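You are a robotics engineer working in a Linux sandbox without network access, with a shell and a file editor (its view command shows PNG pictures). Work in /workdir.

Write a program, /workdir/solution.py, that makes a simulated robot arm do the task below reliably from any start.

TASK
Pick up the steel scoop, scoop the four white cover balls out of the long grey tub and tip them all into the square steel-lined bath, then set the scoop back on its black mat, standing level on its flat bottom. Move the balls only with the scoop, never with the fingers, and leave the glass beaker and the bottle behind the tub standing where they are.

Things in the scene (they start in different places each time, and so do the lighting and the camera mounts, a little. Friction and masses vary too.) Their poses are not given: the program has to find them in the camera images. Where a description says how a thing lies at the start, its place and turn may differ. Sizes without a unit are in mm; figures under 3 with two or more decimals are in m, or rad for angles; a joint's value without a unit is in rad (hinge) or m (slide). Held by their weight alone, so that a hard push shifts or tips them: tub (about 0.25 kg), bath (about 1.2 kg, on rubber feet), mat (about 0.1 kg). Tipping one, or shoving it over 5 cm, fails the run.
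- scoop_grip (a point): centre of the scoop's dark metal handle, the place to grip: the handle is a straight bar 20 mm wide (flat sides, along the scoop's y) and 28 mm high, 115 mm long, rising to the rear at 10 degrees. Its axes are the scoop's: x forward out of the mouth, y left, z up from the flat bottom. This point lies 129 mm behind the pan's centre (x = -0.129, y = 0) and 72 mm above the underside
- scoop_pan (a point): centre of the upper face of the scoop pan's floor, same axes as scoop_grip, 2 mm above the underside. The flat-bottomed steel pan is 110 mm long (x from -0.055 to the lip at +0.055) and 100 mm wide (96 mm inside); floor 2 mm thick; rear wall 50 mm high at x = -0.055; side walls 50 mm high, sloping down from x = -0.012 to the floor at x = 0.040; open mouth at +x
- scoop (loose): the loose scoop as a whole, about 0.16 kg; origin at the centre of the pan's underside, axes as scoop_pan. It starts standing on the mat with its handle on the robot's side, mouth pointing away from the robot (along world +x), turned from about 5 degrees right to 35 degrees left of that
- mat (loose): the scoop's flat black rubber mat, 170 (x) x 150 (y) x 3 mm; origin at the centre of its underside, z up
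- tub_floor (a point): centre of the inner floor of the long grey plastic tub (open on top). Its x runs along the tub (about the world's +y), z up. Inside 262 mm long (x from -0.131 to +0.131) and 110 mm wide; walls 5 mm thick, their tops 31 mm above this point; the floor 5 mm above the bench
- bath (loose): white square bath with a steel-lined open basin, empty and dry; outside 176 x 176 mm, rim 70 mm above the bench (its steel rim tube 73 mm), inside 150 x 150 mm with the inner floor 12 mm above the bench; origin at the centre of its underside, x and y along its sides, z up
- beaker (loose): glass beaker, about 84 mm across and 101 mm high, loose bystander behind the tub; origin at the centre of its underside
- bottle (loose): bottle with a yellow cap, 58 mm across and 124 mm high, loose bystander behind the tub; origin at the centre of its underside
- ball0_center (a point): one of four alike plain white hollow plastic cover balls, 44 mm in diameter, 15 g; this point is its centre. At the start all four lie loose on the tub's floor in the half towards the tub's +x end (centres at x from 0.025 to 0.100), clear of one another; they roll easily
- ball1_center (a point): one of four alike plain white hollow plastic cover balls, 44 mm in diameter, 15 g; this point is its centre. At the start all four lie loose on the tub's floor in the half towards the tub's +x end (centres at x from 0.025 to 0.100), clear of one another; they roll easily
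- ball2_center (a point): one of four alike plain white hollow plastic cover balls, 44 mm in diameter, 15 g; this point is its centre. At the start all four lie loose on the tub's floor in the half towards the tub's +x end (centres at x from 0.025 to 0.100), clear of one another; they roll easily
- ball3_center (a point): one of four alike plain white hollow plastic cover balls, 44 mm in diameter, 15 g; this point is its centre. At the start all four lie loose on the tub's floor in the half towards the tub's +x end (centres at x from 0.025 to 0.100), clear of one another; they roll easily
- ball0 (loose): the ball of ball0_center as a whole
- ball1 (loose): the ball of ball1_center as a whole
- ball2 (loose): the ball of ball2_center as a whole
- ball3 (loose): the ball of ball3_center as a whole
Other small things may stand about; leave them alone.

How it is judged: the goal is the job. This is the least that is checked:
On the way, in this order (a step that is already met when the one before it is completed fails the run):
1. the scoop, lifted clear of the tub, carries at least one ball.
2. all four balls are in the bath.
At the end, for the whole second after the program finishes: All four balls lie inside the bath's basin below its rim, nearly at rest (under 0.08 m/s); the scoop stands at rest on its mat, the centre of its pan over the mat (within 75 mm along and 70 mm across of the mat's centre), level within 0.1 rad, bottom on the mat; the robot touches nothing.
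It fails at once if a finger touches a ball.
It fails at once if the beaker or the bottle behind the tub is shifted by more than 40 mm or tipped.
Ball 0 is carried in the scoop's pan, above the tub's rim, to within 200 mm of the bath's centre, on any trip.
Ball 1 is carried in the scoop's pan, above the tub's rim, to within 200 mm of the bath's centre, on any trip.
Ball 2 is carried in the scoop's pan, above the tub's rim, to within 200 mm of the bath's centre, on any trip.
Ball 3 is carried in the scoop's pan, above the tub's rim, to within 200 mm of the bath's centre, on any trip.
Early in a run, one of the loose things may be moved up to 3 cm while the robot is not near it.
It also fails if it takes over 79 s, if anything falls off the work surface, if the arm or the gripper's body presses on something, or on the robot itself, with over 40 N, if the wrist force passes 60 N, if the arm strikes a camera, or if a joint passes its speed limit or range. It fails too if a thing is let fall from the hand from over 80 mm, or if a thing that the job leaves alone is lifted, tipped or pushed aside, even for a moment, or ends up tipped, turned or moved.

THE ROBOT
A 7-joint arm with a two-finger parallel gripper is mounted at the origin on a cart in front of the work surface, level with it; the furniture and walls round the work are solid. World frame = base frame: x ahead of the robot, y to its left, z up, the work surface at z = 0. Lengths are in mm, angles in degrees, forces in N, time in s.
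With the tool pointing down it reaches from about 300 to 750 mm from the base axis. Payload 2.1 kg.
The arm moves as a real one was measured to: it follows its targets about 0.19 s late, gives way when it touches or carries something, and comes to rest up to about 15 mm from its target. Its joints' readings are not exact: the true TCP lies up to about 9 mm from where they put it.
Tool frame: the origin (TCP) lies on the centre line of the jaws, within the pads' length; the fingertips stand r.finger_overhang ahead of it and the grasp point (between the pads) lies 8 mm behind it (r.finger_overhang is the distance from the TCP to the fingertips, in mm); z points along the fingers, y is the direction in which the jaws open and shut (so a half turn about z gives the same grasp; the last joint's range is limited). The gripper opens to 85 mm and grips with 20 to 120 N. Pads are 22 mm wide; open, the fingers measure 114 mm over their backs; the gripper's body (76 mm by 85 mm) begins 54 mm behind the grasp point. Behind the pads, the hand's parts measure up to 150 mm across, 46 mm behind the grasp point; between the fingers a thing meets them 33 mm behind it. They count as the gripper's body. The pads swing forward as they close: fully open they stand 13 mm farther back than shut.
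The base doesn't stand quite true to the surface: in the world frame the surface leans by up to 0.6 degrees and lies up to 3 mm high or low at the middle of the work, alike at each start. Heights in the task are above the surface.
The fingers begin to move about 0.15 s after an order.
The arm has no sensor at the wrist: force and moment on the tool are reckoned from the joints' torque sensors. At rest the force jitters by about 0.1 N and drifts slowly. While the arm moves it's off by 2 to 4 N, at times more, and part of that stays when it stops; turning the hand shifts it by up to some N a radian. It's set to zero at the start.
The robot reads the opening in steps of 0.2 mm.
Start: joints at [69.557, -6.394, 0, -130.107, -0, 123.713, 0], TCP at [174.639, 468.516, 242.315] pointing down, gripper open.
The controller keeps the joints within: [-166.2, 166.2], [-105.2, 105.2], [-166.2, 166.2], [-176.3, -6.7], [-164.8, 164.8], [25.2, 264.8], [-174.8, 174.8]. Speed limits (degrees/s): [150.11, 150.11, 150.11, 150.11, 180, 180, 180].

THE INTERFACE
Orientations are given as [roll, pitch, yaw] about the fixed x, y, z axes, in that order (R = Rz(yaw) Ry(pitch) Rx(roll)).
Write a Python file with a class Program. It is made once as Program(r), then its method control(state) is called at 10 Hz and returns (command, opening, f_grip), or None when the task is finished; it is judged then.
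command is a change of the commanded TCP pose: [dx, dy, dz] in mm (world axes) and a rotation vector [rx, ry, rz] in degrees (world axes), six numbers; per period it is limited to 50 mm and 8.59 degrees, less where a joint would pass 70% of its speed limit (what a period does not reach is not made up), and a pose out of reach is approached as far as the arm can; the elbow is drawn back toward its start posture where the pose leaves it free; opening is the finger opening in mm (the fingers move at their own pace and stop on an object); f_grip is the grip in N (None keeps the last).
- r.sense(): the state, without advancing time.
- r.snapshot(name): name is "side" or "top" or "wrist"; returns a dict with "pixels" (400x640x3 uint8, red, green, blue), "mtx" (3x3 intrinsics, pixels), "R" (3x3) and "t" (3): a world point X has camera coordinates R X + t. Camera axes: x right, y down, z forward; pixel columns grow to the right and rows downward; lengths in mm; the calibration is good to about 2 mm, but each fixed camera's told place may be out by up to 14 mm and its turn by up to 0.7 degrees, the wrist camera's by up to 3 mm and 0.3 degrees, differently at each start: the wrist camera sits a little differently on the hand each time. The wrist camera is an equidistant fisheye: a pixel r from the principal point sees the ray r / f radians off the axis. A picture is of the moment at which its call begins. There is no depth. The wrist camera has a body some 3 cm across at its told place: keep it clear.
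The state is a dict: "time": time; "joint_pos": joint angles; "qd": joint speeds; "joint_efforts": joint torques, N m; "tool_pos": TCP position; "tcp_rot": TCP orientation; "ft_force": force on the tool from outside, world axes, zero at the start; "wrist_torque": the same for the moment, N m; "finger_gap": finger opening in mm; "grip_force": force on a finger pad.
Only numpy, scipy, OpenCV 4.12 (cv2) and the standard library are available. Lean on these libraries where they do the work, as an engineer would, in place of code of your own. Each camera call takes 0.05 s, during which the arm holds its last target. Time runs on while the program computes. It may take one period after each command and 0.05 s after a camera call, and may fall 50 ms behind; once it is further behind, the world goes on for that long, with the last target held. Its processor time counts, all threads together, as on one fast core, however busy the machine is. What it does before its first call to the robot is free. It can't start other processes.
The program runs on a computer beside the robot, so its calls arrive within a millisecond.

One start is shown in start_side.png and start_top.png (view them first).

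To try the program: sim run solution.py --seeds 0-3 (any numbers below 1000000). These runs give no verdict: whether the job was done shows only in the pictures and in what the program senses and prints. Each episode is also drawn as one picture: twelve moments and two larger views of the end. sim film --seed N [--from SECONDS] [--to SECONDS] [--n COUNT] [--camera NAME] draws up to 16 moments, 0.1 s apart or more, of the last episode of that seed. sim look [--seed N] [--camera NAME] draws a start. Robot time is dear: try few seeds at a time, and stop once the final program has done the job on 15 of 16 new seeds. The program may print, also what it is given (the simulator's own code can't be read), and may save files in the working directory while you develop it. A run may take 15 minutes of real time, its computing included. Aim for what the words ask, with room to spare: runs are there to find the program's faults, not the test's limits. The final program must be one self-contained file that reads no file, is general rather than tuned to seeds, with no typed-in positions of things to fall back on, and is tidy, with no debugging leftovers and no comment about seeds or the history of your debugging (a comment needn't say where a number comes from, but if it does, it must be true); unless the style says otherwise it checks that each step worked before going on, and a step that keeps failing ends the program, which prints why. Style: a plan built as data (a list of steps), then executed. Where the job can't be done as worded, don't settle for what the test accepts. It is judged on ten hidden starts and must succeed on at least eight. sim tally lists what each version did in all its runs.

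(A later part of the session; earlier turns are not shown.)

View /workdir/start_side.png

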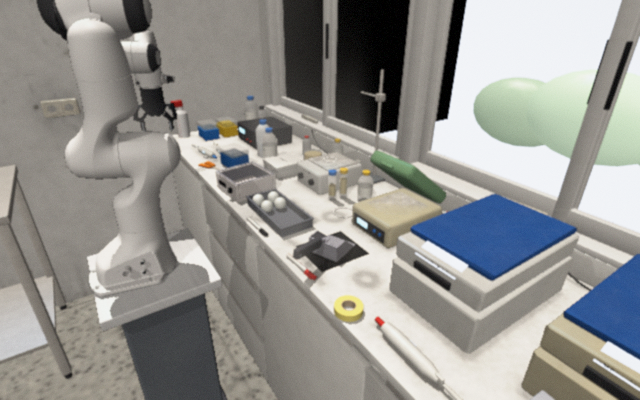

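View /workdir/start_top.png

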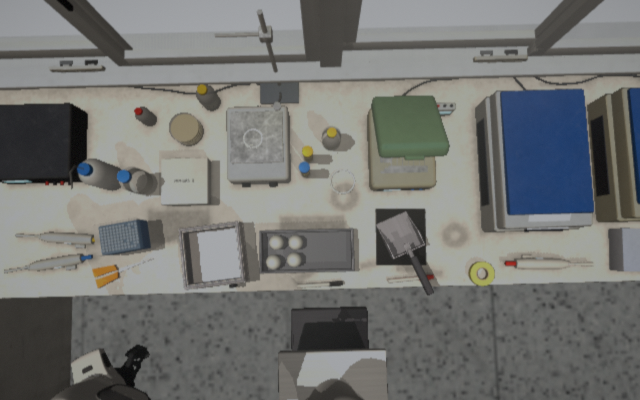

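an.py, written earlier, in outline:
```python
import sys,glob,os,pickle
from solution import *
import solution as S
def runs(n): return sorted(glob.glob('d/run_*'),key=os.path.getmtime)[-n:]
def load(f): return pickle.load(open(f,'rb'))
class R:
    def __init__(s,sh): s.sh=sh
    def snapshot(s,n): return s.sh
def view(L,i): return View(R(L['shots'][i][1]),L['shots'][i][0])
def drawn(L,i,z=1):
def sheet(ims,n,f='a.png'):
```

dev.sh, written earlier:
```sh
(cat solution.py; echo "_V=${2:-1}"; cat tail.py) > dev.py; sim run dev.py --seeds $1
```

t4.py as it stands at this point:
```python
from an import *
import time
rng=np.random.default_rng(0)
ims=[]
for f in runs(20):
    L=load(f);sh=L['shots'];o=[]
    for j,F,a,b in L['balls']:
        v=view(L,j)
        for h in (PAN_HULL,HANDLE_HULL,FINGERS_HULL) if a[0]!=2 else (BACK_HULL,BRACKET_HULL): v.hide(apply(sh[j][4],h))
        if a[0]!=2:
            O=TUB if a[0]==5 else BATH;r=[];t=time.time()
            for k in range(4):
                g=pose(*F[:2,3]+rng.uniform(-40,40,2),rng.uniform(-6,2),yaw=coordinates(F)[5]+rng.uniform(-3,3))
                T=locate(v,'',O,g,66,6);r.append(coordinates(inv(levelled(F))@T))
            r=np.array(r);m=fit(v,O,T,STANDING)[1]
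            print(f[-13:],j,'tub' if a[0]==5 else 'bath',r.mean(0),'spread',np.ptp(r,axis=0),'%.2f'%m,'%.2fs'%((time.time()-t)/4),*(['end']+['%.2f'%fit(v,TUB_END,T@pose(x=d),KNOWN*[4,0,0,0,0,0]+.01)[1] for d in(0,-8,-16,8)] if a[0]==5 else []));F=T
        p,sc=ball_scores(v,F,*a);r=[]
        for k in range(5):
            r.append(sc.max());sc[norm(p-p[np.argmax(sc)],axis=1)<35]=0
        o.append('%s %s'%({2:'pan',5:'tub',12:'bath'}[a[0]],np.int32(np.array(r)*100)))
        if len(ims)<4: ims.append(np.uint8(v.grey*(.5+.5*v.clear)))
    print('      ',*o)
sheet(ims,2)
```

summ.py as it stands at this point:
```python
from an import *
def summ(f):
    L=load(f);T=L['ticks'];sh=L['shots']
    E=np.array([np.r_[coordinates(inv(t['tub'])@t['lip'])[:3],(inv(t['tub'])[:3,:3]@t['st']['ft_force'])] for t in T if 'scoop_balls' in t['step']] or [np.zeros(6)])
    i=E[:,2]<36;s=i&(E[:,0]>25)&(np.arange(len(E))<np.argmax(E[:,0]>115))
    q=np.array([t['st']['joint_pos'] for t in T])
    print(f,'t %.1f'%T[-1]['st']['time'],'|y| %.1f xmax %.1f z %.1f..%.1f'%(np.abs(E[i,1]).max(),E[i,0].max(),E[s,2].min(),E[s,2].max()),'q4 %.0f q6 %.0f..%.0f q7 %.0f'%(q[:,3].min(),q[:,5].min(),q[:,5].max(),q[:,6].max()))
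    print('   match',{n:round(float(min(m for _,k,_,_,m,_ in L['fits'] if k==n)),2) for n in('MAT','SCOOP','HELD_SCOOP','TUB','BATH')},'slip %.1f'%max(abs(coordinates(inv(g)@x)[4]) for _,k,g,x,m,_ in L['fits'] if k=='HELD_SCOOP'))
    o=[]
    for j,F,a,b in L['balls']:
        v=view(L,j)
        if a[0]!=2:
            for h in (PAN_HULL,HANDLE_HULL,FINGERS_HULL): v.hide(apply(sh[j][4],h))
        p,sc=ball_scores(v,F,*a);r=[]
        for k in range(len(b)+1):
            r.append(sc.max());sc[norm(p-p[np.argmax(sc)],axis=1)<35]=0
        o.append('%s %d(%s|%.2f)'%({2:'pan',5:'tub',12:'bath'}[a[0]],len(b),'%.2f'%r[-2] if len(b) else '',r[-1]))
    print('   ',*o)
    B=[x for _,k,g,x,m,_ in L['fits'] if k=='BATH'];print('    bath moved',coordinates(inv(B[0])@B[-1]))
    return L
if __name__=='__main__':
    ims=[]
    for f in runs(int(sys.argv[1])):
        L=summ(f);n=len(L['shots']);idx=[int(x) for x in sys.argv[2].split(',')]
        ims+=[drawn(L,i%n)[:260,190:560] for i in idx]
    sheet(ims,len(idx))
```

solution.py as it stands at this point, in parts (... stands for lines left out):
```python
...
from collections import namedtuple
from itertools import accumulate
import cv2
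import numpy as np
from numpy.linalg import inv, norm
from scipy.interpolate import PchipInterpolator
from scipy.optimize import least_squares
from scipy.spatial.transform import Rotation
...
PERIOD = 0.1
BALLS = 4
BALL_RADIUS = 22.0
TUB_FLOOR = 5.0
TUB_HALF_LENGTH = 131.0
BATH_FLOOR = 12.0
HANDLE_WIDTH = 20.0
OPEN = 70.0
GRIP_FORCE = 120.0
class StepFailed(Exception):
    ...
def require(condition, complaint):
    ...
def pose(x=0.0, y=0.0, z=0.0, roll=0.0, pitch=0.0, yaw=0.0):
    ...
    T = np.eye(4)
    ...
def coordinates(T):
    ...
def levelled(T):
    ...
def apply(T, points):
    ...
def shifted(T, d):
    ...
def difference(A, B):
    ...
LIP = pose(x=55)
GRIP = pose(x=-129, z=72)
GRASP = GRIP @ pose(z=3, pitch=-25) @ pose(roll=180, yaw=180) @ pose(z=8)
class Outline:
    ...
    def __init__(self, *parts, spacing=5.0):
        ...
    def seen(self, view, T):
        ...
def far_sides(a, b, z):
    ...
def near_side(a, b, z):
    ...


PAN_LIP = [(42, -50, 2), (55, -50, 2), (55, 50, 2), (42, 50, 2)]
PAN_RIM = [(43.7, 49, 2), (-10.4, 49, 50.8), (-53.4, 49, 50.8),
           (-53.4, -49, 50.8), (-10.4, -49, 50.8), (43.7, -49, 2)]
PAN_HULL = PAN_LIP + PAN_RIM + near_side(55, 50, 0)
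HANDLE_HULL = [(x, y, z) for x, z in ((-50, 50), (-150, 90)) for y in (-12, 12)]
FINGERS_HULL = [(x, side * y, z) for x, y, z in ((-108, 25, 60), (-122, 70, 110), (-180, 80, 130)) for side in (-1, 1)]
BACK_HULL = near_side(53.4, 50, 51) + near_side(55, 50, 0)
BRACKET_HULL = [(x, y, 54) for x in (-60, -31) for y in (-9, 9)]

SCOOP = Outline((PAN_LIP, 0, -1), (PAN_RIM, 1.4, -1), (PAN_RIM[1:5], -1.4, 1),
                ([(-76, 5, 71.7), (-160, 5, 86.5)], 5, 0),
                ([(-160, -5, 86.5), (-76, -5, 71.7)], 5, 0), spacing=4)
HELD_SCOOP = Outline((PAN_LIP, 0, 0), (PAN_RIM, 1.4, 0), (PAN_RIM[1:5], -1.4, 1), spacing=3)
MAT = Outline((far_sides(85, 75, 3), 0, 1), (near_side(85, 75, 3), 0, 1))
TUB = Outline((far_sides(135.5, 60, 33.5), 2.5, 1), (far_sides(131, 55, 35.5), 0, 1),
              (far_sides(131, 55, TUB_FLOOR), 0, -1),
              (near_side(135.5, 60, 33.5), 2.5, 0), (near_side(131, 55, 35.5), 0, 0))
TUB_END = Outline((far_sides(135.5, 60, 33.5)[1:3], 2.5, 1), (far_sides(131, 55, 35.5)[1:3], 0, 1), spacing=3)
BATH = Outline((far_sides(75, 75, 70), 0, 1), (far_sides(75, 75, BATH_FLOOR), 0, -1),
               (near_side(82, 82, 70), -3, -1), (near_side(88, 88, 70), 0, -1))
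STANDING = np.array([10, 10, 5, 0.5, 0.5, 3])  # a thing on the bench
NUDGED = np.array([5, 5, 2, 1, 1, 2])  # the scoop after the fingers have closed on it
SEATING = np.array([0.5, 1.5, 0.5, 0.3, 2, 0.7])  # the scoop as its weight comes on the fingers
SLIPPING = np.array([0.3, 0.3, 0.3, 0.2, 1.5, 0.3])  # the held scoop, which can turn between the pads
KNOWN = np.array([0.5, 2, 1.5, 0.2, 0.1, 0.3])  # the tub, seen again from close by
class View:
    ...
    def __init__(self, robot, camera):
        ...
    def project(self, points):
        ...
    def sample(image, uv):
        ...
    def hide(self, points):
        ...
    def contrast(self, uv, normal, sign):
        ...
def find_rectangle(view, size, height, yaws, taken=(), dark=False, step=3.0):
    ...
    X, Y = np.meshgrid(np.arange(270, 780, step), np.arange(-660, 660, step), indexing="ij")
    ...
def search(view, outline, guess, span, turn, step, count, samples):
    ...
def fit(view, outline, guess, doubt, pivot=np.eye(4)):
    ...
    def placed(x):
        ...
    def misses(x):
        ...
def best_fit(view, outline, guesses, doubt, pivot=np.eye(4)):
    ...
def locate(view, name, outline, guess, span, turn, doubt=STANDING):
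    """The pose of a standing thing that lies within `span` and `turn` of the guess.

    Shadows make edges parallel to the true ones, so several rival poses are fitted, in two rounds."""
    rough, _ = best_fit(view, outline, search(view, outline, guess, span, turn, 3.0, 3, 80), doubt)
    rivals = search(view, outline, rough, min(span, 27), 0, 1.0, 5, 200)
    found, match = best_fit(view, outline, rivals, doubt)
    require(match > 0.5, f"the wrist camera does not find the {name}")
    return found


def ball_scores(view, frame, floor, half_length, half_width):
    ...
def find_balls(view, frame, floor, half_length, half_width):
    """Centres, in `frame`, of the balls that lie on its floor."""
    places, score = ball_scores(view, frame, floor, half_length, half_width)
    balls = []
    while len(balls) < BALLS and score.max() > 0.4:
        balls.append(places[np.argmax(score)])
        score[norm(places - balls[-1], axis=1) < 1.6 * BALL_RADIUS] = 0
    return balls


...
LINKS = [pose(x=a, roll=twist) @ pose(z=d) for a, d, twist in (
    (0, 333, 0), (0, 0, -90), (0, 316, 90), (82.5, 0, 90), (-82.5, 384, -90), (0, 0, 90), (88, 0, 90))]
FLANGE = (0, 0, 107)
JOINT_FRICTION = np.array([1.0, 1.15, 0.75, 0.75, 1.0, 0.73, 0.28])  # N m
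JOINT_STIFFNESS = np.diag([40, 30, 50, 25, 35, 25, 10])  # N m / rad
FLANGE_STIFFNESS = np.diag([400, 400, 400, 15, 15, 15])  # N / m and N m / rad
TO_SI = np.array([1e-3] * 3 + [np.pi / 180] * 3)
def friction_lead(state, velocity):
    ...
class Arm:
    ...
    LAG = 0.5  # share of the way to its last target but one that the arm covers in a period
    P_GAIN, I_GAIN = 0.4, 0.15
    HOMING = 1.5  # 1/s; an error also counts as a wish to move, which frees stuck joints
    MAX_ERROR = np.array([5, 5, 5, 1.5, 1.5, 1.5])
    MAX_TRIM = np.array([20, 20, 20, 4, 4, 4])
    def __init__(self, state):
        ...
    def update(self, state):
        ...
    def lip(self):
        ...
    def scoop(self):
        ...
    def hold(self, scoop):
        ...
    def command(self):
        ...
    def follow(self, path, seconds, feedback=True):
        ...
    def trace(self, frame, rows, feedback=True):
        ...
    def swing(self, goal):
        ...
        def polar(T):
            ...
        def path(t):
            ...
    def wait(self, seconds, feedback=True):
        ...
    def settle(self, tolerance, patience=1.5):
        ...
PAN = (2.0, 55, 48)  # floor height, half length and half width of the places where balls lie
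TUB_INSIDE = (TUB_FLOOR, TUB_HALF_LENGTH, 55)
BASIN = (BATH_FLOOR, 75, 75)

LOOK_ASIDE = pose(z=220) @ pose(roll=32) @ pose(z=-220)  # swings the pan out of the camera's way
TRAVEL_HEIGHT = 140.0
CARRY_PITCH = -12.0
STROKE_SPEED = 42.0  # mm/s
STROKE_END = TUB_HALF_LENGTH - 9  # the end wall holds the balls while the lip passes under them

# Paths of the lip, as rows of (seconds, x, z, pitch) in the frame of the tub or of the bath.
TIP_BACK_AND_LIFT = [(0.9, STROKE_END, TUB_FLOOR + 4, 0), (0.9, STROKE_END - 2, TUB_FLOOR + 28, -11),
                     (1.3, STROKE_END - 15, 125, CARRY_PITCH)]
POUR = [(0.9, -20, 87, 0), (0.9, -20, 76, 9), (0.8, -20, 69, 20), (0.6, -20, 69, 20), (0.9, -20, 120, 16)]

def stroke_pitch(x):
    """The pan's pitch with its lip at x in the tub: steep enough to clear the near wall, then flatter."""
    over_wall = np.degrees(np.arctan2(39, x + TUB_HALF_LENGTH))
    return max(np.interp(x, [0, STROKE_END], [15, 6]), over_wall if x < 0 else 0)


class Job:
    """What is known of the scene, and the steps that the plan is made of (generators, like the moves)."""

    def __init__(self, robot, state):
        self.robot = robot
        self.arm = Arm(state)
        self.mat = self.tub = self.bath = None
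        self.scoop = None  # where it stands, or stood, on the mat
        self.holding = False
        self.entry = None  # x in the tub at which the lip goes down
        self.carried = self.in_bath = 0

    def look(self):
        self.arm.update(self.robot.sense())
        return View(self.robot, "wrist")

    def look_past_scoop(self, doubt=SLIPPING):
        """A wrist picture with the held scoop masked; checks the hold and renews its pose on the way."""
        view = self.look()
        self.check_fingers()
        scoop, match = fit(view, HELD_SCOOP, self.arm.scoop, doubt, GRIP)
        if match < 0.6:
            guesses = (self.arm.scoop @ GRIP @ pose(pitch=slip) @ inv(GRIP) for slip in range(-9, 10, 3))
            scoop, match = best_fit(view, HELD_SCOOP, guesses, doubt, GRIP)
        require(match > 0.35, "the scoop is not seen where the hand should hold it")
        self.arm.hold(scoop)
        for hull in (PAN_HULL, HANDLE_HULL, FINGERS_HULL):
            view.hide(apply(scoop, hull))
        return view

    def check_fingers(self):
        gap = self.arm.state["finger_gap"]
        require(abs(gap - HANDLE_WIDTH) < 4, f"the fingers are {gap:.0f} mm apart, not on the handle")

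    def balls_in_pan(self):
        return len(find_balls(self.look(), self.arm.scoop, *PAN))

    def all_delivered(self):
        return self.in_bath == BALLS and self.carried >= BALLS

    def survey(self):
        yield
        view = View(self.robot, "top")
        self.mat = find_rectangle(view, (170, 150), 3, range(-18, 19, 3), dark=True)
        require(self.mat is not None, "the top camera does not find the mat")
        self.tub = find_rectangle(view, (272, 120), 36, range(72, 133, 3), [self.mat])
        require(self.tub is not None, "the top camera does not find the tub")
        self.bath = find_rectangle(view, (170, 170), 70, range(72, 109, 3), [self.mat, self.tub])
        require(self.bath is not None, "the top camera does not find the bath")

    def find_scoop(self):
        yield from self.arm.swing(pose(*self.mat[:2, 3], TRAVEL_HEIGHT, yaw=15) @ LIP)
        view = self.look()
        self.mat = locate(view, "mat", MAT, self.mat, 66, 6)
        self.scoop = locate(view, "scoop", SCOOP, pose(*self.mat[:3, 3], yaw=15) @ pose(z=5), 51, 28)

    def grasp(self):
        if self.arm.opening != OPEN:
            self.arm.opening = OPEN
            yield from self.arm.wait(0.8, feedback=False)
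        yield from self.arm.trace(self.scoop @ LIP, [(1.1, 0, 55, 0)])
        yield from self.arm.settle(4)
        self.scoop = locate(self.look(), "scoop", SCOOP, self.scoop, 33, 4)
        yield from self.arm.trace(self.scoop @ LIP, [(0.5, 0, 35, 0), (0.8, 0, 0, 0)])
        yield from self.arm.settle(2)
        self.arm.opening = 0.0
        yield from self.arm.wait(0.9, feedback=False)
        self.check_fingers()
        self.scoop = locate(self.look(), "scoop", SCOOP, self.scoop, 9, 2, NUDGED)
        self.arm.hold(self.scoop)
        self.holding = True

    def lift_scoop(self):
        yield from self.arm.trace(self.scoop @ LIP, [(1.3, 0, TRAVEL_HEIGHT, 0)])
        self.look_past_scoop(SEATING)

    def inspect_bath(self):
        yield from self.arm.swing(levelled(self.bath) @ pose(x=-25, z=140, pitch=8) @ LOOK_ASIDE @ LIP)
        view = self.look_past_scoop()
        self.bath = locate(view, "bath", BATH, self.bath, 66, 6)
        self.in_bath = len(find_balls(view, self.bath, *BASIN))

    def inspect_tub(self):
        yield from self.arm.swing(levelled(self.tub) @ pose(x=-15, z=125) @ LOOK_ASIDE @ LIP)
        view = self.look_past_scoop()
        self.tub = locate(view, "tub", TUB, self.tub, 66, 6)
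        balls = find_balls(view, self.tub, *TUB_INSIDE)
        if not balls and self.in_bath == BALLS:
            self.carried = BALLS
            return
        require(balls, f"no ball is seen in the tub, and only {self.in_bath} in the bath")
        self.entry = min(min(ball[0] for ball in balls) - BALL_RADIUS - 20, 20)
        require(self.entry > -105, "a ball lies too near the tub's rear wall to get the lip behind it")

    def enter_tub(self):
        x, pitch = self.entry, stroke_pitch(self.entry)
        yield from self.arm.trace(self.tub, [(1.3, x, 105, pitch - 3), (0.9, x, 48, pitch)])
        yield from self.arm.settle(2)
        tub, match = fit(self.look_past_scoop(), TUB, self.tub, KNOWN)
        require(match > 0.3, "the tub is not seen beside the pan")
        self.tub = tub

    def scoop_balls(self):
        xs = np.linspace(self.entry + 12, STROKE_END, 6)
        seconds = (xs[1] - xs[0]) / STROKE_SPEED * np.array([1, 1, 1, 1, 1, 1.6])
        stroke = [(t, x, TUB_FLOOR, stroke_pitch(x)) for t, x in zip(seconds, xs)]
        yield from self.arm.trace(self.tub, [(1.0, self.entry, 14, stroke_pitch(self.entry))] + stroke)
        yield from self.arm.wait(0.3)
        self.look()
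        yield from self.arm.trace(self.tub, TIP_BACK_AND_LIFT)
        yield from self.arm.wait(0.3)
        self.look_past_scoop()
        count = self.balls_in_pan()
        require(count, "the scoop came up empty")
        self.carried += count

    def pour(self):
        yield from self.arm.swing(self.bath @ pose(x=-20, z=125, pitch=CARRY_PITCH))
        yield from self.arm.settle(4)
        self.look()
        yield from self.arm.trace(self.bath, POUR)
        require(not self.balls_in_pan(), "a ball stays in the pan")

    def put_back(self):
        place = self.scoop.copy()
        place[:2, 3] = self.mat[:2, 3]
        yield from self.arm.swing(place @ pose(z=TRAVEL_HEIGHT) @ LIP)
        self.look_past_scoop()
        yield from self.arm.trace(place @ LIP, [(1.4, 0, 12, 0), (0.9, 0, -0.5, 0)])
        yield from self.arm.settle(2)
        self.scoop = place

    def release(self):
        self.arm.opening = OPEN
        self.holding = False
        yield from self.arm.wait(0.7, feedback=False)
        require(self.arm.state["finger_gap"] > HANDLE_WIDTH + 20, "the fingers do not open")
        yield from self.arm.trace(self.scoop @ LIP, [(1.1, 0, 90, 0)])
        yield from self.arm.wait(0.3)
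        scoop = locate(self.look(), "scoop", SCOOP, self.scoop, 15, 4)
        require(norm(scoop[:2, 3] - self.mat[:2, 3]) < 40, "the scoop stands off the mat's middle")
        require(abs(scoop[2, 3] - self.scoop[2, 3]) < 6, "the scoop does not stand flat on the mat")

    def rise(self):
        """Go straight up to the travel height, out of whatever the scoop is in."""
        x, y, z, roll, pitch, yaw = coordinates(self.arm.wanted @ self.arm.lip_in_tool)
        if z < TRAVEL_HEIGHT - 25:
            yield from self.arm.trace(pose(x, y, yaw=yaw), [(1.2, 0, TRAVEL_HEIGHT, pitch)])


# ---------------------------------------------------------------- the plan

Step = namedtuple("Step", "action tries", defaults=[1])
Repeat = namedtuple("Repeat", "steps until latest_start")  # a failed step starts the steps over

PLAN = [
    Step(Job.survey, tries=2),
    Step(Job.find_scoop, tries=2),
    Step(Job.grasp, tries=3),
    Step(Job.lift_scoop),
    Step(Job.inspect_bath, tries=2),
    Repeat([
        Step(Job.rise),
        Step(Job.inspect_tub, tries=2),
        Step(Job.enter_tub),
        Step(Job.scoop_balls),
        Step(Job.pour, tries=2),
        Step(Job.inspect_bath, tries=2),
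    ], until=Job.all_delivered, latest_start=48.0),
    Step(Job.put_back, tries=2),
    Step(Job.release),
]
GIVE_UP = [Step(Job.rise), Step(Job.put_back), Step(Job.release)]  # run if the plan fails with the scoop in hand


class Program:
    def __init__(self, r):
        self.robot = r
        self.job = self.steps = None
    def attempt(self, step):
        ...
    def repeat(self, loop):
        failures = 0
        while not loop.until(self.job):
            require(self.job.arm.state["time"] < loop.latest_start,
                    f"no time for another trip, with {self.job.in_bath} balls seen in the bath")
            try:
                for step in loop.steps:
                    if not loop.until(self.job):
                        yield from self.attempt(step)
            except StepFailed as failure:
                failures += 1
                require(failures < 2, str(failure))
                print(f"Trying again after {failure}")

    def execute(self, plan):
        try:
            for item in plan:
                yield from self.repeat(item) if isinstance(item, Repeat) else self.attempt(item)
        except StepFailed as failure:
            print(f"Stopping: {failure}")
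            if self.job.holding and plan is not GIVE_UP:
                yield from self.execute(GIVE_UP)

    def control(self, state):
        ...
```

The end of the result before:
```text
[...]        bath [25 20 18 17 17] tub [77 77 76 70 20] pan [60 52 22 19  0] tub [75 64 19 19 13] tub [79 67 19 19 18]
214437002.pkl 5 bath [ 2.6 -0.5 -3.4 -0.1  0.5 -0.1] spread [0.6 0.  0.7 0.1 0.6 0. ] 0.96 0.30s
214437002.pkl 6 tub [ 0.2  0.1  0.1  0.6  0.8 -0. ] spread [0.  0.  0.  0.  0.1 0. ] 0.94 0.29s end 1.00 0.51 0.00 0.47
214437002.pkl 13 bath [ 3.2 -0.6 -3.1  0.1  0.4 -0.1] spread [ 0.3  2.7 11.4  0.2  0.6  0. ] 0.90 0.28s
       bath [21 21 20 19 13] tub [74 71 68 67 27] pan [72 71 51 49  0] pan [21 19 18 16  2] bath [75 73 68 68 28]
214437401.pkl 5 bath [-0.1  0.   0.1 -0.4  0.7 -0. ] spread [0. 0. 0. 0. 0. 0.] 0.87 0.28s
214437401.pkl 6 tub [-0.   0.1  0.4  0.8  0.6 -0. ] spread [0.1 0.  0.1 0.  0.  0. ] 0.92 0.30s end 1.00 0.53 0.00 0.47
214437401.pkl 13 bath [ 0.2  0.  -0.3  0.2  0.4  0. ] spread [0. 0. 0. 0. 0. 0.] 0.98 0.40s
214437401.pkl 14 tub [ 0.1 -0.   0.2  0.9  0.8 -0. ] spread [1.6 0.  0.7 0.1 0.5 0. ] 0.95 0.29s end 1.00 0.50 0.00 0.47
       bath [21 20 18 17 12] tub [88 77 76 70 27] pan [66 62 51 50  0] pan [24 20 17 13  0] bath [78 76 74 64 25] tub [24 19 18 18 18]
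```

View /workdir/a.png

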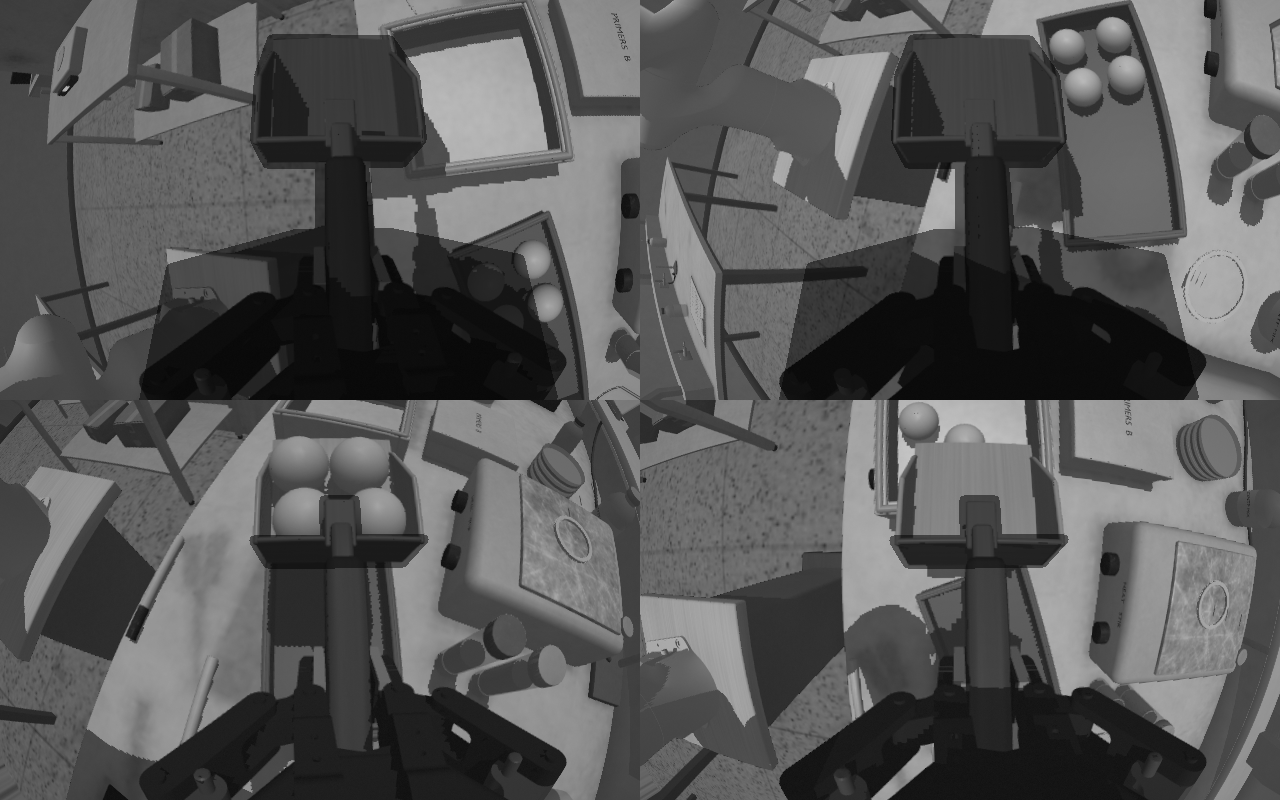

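```bash
cd /workdir; python3 - <<'E'
s=open('solution.py').read()
s=s.replace("((-108, 25, 60), (-122, 70, 110), (-180, 80, 130))","((-116, 20, 60), (-134, 42, 105), (-175, 80, 125))")
s=s.replace("""    rivals = search(view, outline, rough, min(span, 27), 0, 1.0, 5, 200)
    found, match = best_fit(view, outline, rivals, doubt)
""","""    upright = pose(*rough[:2, 3], guess[2, 3], yaw=coordinates(rough)[5])
    rivals = [rival for pitch in (-0.7, 0.7)
              for rival in search(view, outline, upright @ pose(pitch=pitch), min(span, 24), 0, 1.0, 3, 200)]
    found, match = best_fit(view, outline, [rough] + rivals, doubt)
""").replace("score.max() > 0.4:","score.max() > 0.38:")
open('solution.py','w').write(s)
E
sed -i 's/rng.uniform(-6,2)/rng.uniform(-6,-1)/' t4.py; python3 t4.py;  python3 -c "
from an import *
L=load('d/run_214090303.pkl');v=view(L,6)
for h in (PAN_HULL,HANDLE_HULL,FINGERS_HULL): v.hide(apply(L['shots'][6][4],h))
T=locate(v,'',TUB,pose(543,70,-4,yaw=112),60,6);L['fits']=[(6,'TUB',T,T,0,0)];print(coordinates(T))
sheet([drawn(L,6,4)[:1200,1400:2400],cv2.resize(cv2.cvtColor(np.uint8(v.grey*(.5+.5*v.clear)),cv2.COLOR_GRAY2BGR)[100:,250:500],(1000,1200))],2)"
```

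View /workdir/a.png

```text
214090303.pkl 5 bath [ 0.   0.  -0.1  0.4  0.3  0. ] spread [0.6 0.3 1.  0.2 0.5 0. ] 0.93 0.54s
214090303.pkl 6 tub [ 5.5 -0.3 -3.1  0.6  1.1 -0.2] spread [0.2 0.2 0.5 0.5 0.2 0. ] 0.77 0.40s end 1.00 0.51 0.00 0.55
214090303.pkl 13 bath [ 0.  -0.1 -0.1  0.4  0.5 -0. ] spread [0. 0. 0. 0. 0. 0.] 0.90 0.35s
       bath [21 19 18 16 13] tub [80 76 75 74 18] pan [70 61 51 44  0] pan [25 19 17 13  0] bath [81 78 71 63 25]
214345141.pkl 5 tub [ 0.2  0.   0.2  0.1  0.9 -0.1] spread [0.  0.  0.1 0.1 0.  0. ] 0.92 0.38s end 1.00 0.53 0.00 0.51
       tub [73 72 72 70 21]
214345855.pkl 5 tub [ 0.2  0.1  0.3  0.8  0.7 -0. ] spread [0. 0. 0. 0. 0. 0.] 0.96 0.37s end 1.00 0.50 0.00 0.47
       tub [78 73 71 69 25]
214349250.pkl 5 tub [13.4  0.2 -1.   0.8  1.  -0. ] spread [0. 0. 0. 0. 0. 0.] 0.81 0.37s end 0.74 0.50 0.00 0.24
       tub [78 76 76 69 19]
214435833.pkl 5 bath [-0.  -0.   0.  -0.2  0.6 -0. ] spread [0.5 0.1 0.6 0.  0.4 0. ] 0.91 0.35s
214435833.pkl 6 tub [ 0.2  0.   0.2  0.2  0.9 -0. ] spread [0.1 0.1 0.1 0.1 0.  0. ] 0.90 0.36s end 1.00 0.50 0.00 0.47
214435833.pkl 13 bath [ 0.3 -0.1 -0.5  0.   0.5  0. ] spread [0.7 0.2 0.9 0.  0.5 0. ] 0.89 0.35s
214435833.pkl 14 tub [ 0.5 -0.  -0.2  0.2  1.2 -0. ] spread [0.4 0.  0.3 0.1 0.1 0. ] 0.94 0.45s end 1.00 0.50 0.00 0.47
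       bath [20 20 19 19 16] tub [72 72 70 70 21] pan [74 57 50 47  0] pan [23 22 16 16  0] bath [79 73 71 60 24] tub [20 20 18 18 17]
214436793.pkl 5 bath [-0.1 -0.   0.1 -0.   0.5  0. ] spread [0.3 0.3 0.8 0.  0.1 0. ] 0.91 0.36s
214436793.pkl 6 tub [12.8  0.2 -1.6  0.6  1.1  0. ] spread [0.1 0.1 0.1 0.3 0.  0. ] 0.82 0.42s end 0.74 0.50 0.00 0.22
214436793.pkl 11 tub [ 0.6  0.  -0.   0.8  1.  -0. ] spread [0.1 0.  0.1 0.  0.1 0. ] 0.84 0.37s end 0.74 0.51 0.00 0.22
214436793.pkl 12 tub [-0.7 -0.1  0.4  0.6  1.1 -0. ] spread [0.5 0.1 0.3 0.3 0.1 0. ] 0.84 0.37s end 0.74 0.50 0.00 0.24
       bath [23 20 18 17 17] tub [77 77 77 69 18] pan [60 52 22 19  0] tub [75 64 19 19 13] tub [77 65 19 19 13]
214437002.pkl 5 bath [ 2.5 -0.5 -3.2 -0.1  0.6 -0.1] spread [0. 0. 0. 0. 0. 0.] 0.96 0.40s
214437002.pkl 6 tub [ 0.2  0.1  0.2  0.5  0.9 -0. ] spread [0. 0. 0. 0. 0. 0.] 0.95 0.35s end 1.00 0.51 0.00 0.47
214437002.pkl 13 bath [ 3.1 -1.3 -5.7  0.1  0.6 -0.1] spread [0.2 0.  0.3 0.1 0.2 0. ] 0.90 0.34s
       bath [21 21 20 19 13] tub [73 71 68 68 24] pan [72 71 51 49  0] pan [21 19 18 16  2] bath [74 72 68 67 29]
214437401.pkl 5 bath [ 0.1 -0.  -0.1 -0.3  0.4 -0. ] spread [0.4 0.1 0.6 0.1 0.4 0. ] 0.87 0.35s
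214437401.pkl 6 tub [ 0.3  0.1  0.3  0.8  0.8 -0. ] spread [0. 0. 0. 0. 0. 0.] 0.93 0.36s end 1.00 0.51 0.00 0.47
214437401.pkl 13 bath [ 0.2  0.  -0.3  0.2  0.4  0. ] spread [0. 0. 0. 0. 0. 0.] 0.98 0.34s
214437401.pkl 14 tub [ 0.5 -0.1 -0.   0.6  0.9 -0. ] spread [0.5 0.1 0.2 0.3 0.1 0. ] 0.91 0.35s end 1.00 0.50 0.00 0.47
       bath [21 21 18 18 12] tub [84 77 77 71 23] pan [66 62 51 50  0] pan [24 20 17 13  0] bath [78 76 74 64 25] tub [23 19 18 18 18]
[541.1  71.7  -4.3   0.5   1.1 112. ]
```

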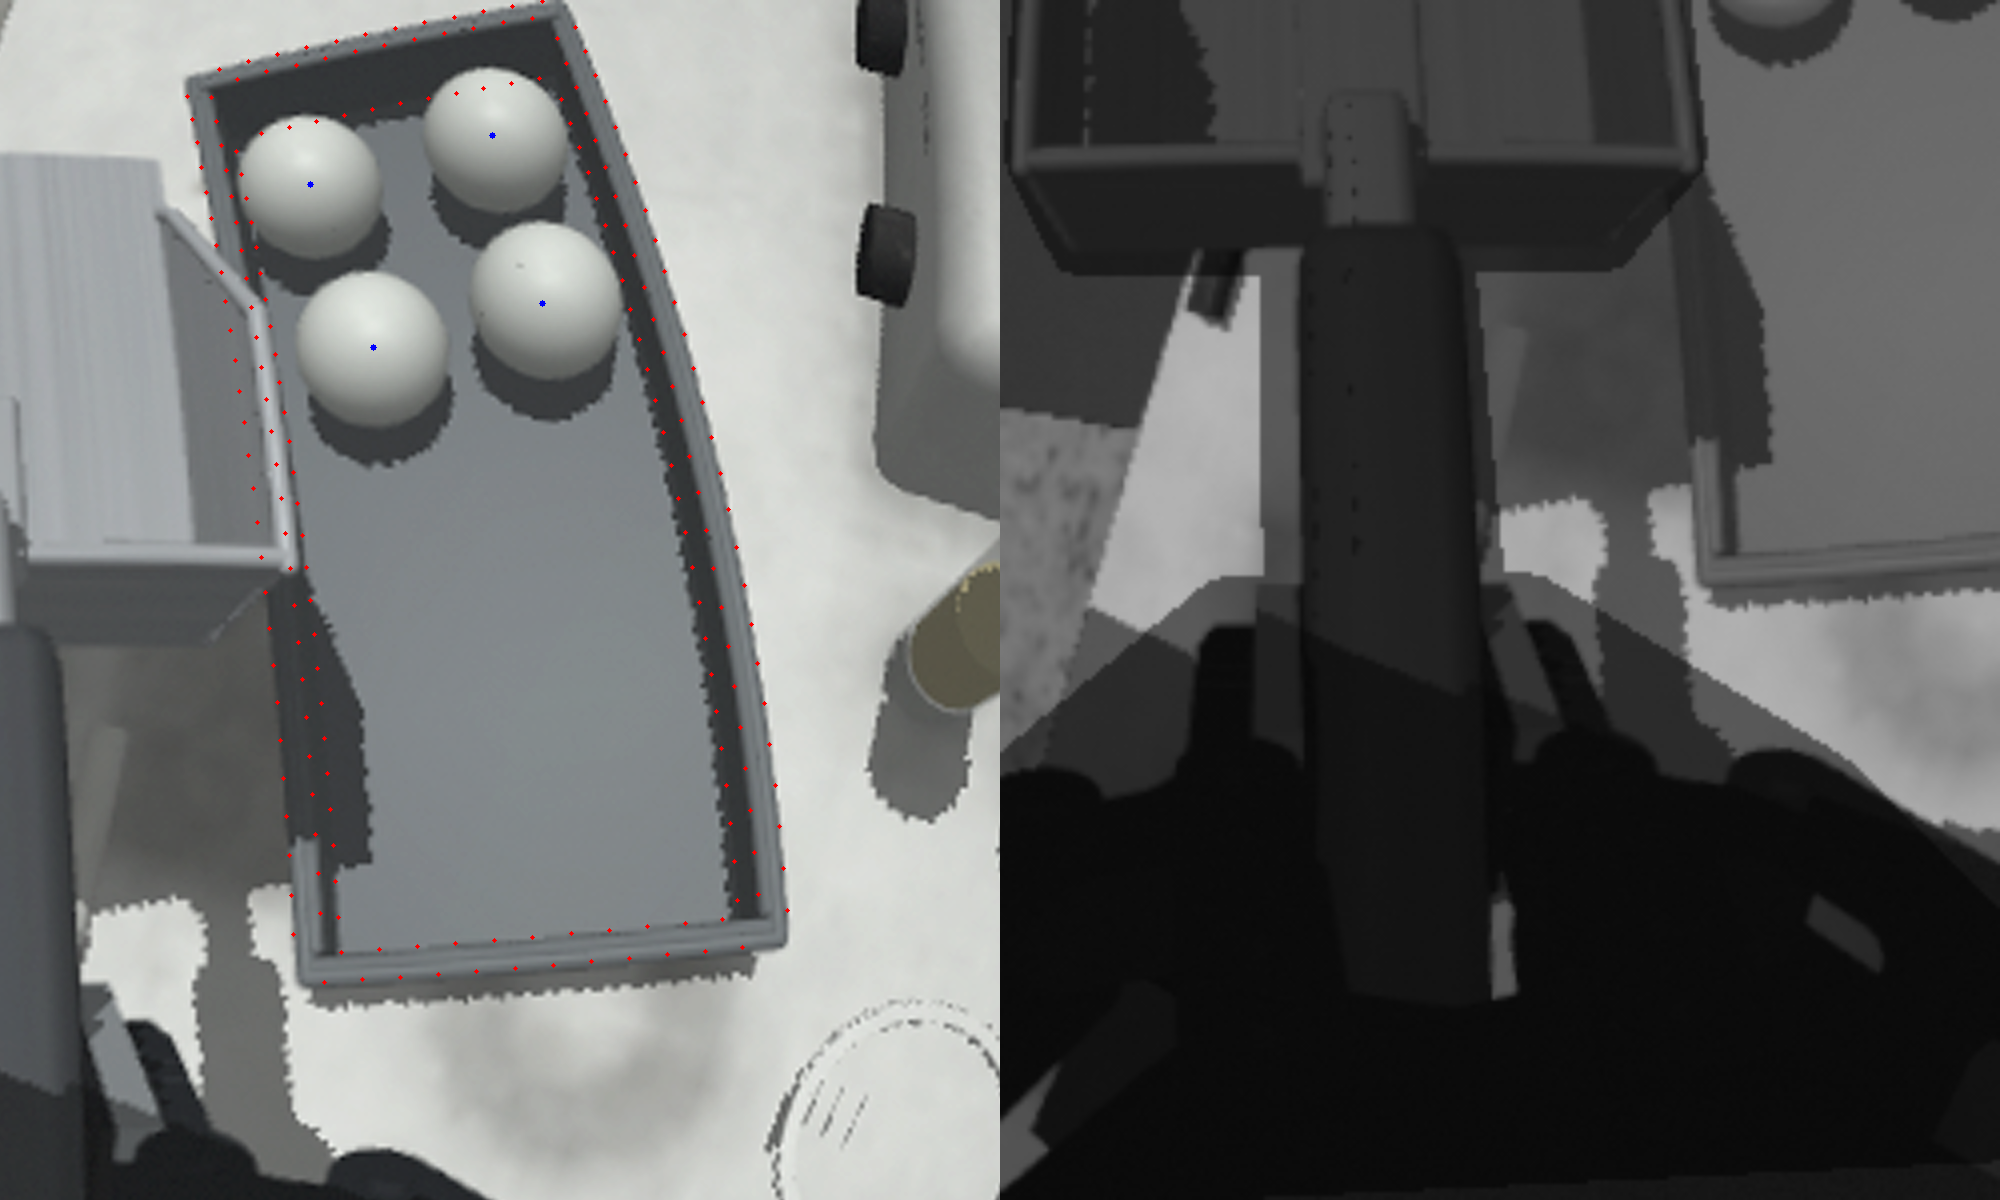

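```bash
cd /workdir; python3 - <<'E'
s=open('solution.py').read()
def rep(a,b):
    global s
    assert s.count(a)==1,a
    s=s.replace(a,b)
rep('''        return len(find_balls(self.look(), self.arm.scoop, *PAN))
''','''        view = self.look()
        for hull in (BACK_HULL, BRACKET_HULL):
            view.hide(apply(self.arm.scoop, hull))
        return len(find_balls(view, self.arm.scoop, *PAN))

    def inspect(self, name, outline, guess, viewpoint):
        """Look down on a thing past the empty scoop, and aim again if it was not where expected."""
        for _ in range(2):
            yield from self.arm.swing(levelled(guess) @ viewpoint @ LOOK_ASIDE @ LIP)
            view = self.look_past_scoop()
            aim, guess = guess, locate(view, name, outline, guess, 66, 6)
            if norm(guess[:2, 3] - aim[:2, 3]) < 18:
                break
        return guess, view
''')
rep('''        self.mat = locate(view, "mat", MAT, self.mat, 66, 6)
''','''        mat = locate(view, "mat", MAT, self.mat, 66, 6)
        top_camera_error = pose(*(mat[:3, 3] - self.mat[:3, 3]))
        self.mat, self.tub, self.bath = mat, top_camera_error @ self.tub, top_camera_error @ self.bath
''')
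a=s.index('    def inspect_bath(');b=s.index('        balls = find_balls(view, self.tub')
s=s[:a]+'''    def inspect_bath(self):
        self.bath, view = yield from self.inspect("bath", BATH, self.bath, pose(x=-15, z=145, pitch=8))
        self.in_bath = len(find_balls(view, self.bath, *BASIN))

    def inspect_tub(self):
        self.tub, view = yield from self.inspect("tub", TUB, self.tub, pose(x=-10, z=130))
        _, match = fit(view, TUB_END, self.tub, KNOWN)
        require(match > 0.55, "the tub's end wall is not seen where it should be")
'''+s[b:]
rep('''        self.look()
        yield from self.arm.trace(self.tub, TIP''','''        self.look()#DEV
        yield from self.arm.trace(self.tub, TIP''')
rep('''        self.look_past_scoop()
        count = self.balls_in_pan()
        require(count, "the scoop came up empty")
        self.carried += count
''','''        self.check_fingers()
        count = self.balls_in_pan()
        self.carried += count
        if self.carried < BALLS:
            print(f"Only {count} balls are seen in the pan; the tub is checked again after pouring")
''')
rep('''        place = self.scoop.copy()
''','''        require(not self.balls_in_pan(), "the pan is not empty")
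        place = self.scoop.copy()
''')
rep('''  # a failed step starts the steps over''','')
rep("        Step(Job.rise),\n        Step(Job.inspect_tub","        Step(Job.inspect_tub")
rep("Step(Job.enter_tub)","Step(Job.enter_tub, tries=2)")
a=s.index('        failures = 0\n');b=s.index('    def execute(')
s=s[:a]+'''        while not loop.until(self.job):
            require(self.job.arm.state["time"] < loop.latest_start,
                    f"no time for another trip, with {self.job.in_bath} balls seen in the bath")
            for step in loop.steps:
                if not loop.until(self.job):
                    yield from self.attempt(step)

'''+s[b:]
rep("STROKE_END = TUB_HALF_LENGTH - 9","STROKE_END = TUB_HALF_LENGTH - 8")
open('solution.py','w').write(s)
E
cat > t5.py <<'E'
from an import *
rng=np.random.default_rng(0)
for f in runs(20):
    L=load(f);sh=L['shots'];B=[x for _,k,g,x,m,_ in L['fits'] if k=='BATH']
    if len(B)<2: continue
    F=B[0]
    for j in range(9,len(sh)):
        c=coordinates(inv(F)@sh[j][4]@LIP)
        if abs(c[0]+20)<12 and c[4]<-8:
            v=view(L,j)
            for h in (PAN_HULL,HANDLE_HULL,FINGERS_HULL): v.hide(apply(sh[j][4],h))
            for k in range(3):
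                g=F@pose(*rng.uniform(-25,25,2)*(k>0))
                try: T=locate(v,'',BATH,g,36,2);print(f,coordinates(inv(F)@T),fit(v,BATH,T,KNOWN)[1],fit(v,BATH,g,STANDING)[1])
                except StepFailed: print('fail')
E
python3 t5.py
```

```text
d/run_214090303.pkl [-1.6  5.4 -2.5 -0.4 -1.  -0.3] 0.9420289855072463 0.9558823529411765
d/run_214090303.pkl [-1.6  5.4 -2.5 -0.4 -1.  -0.3] 0.9565217391304348 0.0
d/run_214090303.pkl [-1.7  5.2 -1.9 -0.2  0.5 -0. ] 0.9558823529411765 0.5643564356435643
d/run_214435833.pkl [-1.1  6.  -1.8  0.2  0.2 -0.1] 0.9710144927536232 0.7291666666666666
d/run_214435833.pkl [-1.1  6.  -1.8  0.2  0.1 -0.1] 0.9710144927536232 0.47706422018348627
d/run_214435833.pkl [-1.3  6.  -1.6  0.2  0.  -0.1] 0.9710144927536232 0.4675324675324675
d/run_214437002.pkl [-0.5  2.2  1.3 -0.2  0.4 -0.4] 0.9696969696969697 0.890625
d/run_214437002.pkl [-0.9  2.1  1.6 -0.2  0.4 -0.4] 0.9545454545454546 0.0
d/run_214437002.pkl [-0.7  2.1  1.5 -0.2  0.4 -0.4] 0.9545454545454546 0.36231884057971014
d/run_214437401.pkl [-1.7  5.9 -4.4  0.2  0.1 -0.2] 0.9701492537313433 0.9701492537313433
d/run_214437401.pkl [-1.7  5.9 -4.5  0.2  0.1 -0.2] 0.9701492537313433 0.0
d/run_214437401.pkl [-1.8  5.9 -4.4  0.2  0.1 -0.2] 0.9701492537313433 0.647887323943662
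```

```bash
cd /workdir; python3 - <<'E'
s=open('solution.py').read()
a='''        self.look()
        yield from self.arm.trace(self.bath, POUR)'''
assert a in s
s=s.replace(a,'''        drift = locate(self.look_past_scoop(), "bath", BATH, self.bath, 36, 2)[:2, 3] - self.bath[:2, 3]
        if norm(drift) > 10:  # this view is half hidden, so it only overrules a plainly outdated pose
            self.bath = pose(*drift) @ self.bath
            yield from self.arm.swing(self.bath @ ABOVE_BATH)
        yield from self.arm.trace(self.bath, POUR)''')
s=s.replace("self.arm.swing(self.bath @ pose(x=-20, z=125, pitch=CARRY_PITCH))","self.arm.swing(self.bath @ ABOVE_BATH)")
s=s.replace("STROKE_SPEED =","ABOVE_BATH = pose(x=-20, z=125, pitch=CARRY_PITCH)\nSTROKE_SPEED =")
open('solution.py','w').write(s)
s=open('summ.py').read()
s=s.replace("""        if a[0]!=2:
            for h in (PAN_HULL,HANDLE_HULL,FINGERS_HULL): v""","""        if 1:
            for h in (PAN_HULL,HANDLE_HULL,FINGERS_HULL) if a[0]!=2 else (BACK_HULL,BRACKET_HULL): v""")
s=s.replace("    print('   match'","""    best={}
    for x in L['fits']:
        if (x[0],x[1]) not in best or x[4]>=best[x[0],x[1]][4]: best[x[0],x[1]]=x
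    L['fits']=list(best.values())
    print('   match'""").replace("'TUB','BATH')","'TUB','TUB_END','BATH')")
s=s.replace("idx=[int(x) for x in sys.argv[2].split(',')]","B=L['balls'];tb=[b[0] for b in B if b[2][0]==5][0];pn=[b[0] for b in B if b[2][0]==2][0];idx=[tb,pn-1,pn,[b[0] for b in B if b[2][0]==12][-1],-1]")
s=s.replace("    return L","    print('    end',coordinates(inv(T[-1]['mat'])@L['fits'][-1][3]),'tub',coordinates(T[-1]['tub']),'Fx/Fz swing',np.ptp(E[s,3:],axis=0));return L")
open('summ.py','w').write(s)
E
sh dev.sh 2,5,6,7 0;python3 summ.py 4
```

View /workdir/a.png

```text
seed 2: ran (49.05 s, 3.8 s of it while the program computed)
  peaks (forces smoothed over 0.04 s; joint_speed as a share of its limit): {'wrist_N': 3.04, 'joint_speed': 0.27}
  printed:
    d/run_214728824.pkl
seed 5: ran (49.47 s, 3.52 s of it while the program computed)
  peaks (forces smoothed over 0.04 s; joint_speed as a share of its limit): {'wrist_N': 3.28, 'joint_speed': 0.22}
  printed:
    d/run_214721007.pkl
seed 6: ran (48.64 s, 3.19 s of it while the program computed)
  peaks (forces smoothed over 0.04 s; joint_speed as a share of its limit): {'wrist_N': 3.39, 'joint_speed': 0.23}
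  printed:
    d/run_214726857.pkl
seed 7: ran (45.79 s, 2.59 s of it while the program computed)
  peaks (forces smoothed over 0.04 s; joint_speed as a share of its limit): {'wrist_N': 2.95, 'joint_speed': 0.25}
  printed:
    d/run_214720063.pkl
seed 2 drawn, picture: /workdir/pics/film_23_2.png
seed 5 drawn, picture: /workdir/pics/film_23_5.png
seed 6 drawn, picture: /workdir/pics/film_23_6.png
seed 7 drawn, picture: /workdir/pics/film_23_7.png
4 run
d/run_214720063.pkl t 44.3 |y| 1.9 xmax 124.3 z 4.9..5.9 q4 -150 q6 84..156 q7 99
   match {'MAT': 0.96, 'SCOOP': 0.87, 'HELD_SCOOP': 0.68, 'TUB': 0.81, 'TUB_END': 1.0, 'BATH': 0.92} slip 1.4
    bath 0(|0.22) tub 4(0.72|0.26) pan 4(0.47|0.00) pan 0(|0.25) bath 4(0.56|0.25) pan 0(|0.27)
    bath moved [-0.4 -0.4 -0.3  0.   0.1 -0. ]
    end [-0.8 -1.2  5.9 -0.2  0.4 16.2] tub [509.4  53.6  -1.1  -0.3   0.5  94.4] Fx/Fz swing [3.3 2.2 1.9]
d/run_214721007.pkl t 48.0 |y| 2.2 xmax 124.2 z 4.8..5.9 q4 -156 q6 87..150 q7 118
   match {'MAT': 0.94, 'SCOOP': 0.75, 'HELD_SCOOP': 0.67, 'TUB': 0.66, 'TUB_END': 1.0, 'BATH': 0.89} slip 1.6
    bath 0(|0.27) tub 4(0.72|0.30) pan 4(0.44|0.00) pan 0(|0.23) bath 4(0.64|0.26) pan 0(|0.25)
    bath moved [-0.3 -0.9  1.8 -0.3  0.5 -0.2]
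    end [-0.4 -0.3  4.7 -0.1 -0.3 24.4] tub [480.9  55.7  -1.4   0.2   1.   91.8] Fx/Fz swing [1.7 2.3 1.7]
d/run_214726857.pkl t 47.2 |y| 1.9 xmax 124.5 z 5.4..5.9 q4 -151 q6 84..149 q7 109
   match {'MAT': 0.95, 'SCOOP': 0.76, 'HELD_SCOOP': 0.55, 'TUB': 0.51, 'TUB_END': 1.0, 'BATH': 0.87} slip 0.6
    bath 0(|0.22) tub 4(0.57|0.29) pan 4(0.50|0.00) pan 0(|0.21) bath 4(0.67|0.23) pan 0(|0.22)
    bath moved [-0.4 -1.  -1.   0.3  0.2 -0. ]
    end [-1.8 -0.2  5.  -0.1  0.3 22.8] tub [549.9  41.9  -0.1  -0.    1.   90.3] Fx/Fz swing [2.4 1.9 2.4]
d/run_214728824.pkl t 47.6 |y| 2.2 xmax 124.6 z 5.5..5.9 q4 -153 q6 84..157 q7 115
   match {'MAT': 0.96, 'SCOOP': 0.85, 'HELD_SCOOP': 0.49, 'TUB': 0.59, 'TUB_END': 0.74, 'BATH': 0.89} slip 0.9
    bath 0(|0.24) tub 4(0.70|0.20) pan 4(0.44|0.00) pan 0(|0.22) bath 4(0.52|0.20) pan 0(|0.22)
    bath moved [-0.3 -0.5 -0.5  0.3  0.3 -0.1]
    end [-0.5 -0.2  5.2 -0.1  0.4 18.7] tub [545.5  72.6  -2.9   0.3   0.9  93. ] Fx/Fz swing [2.5 2.3 3.6]
```

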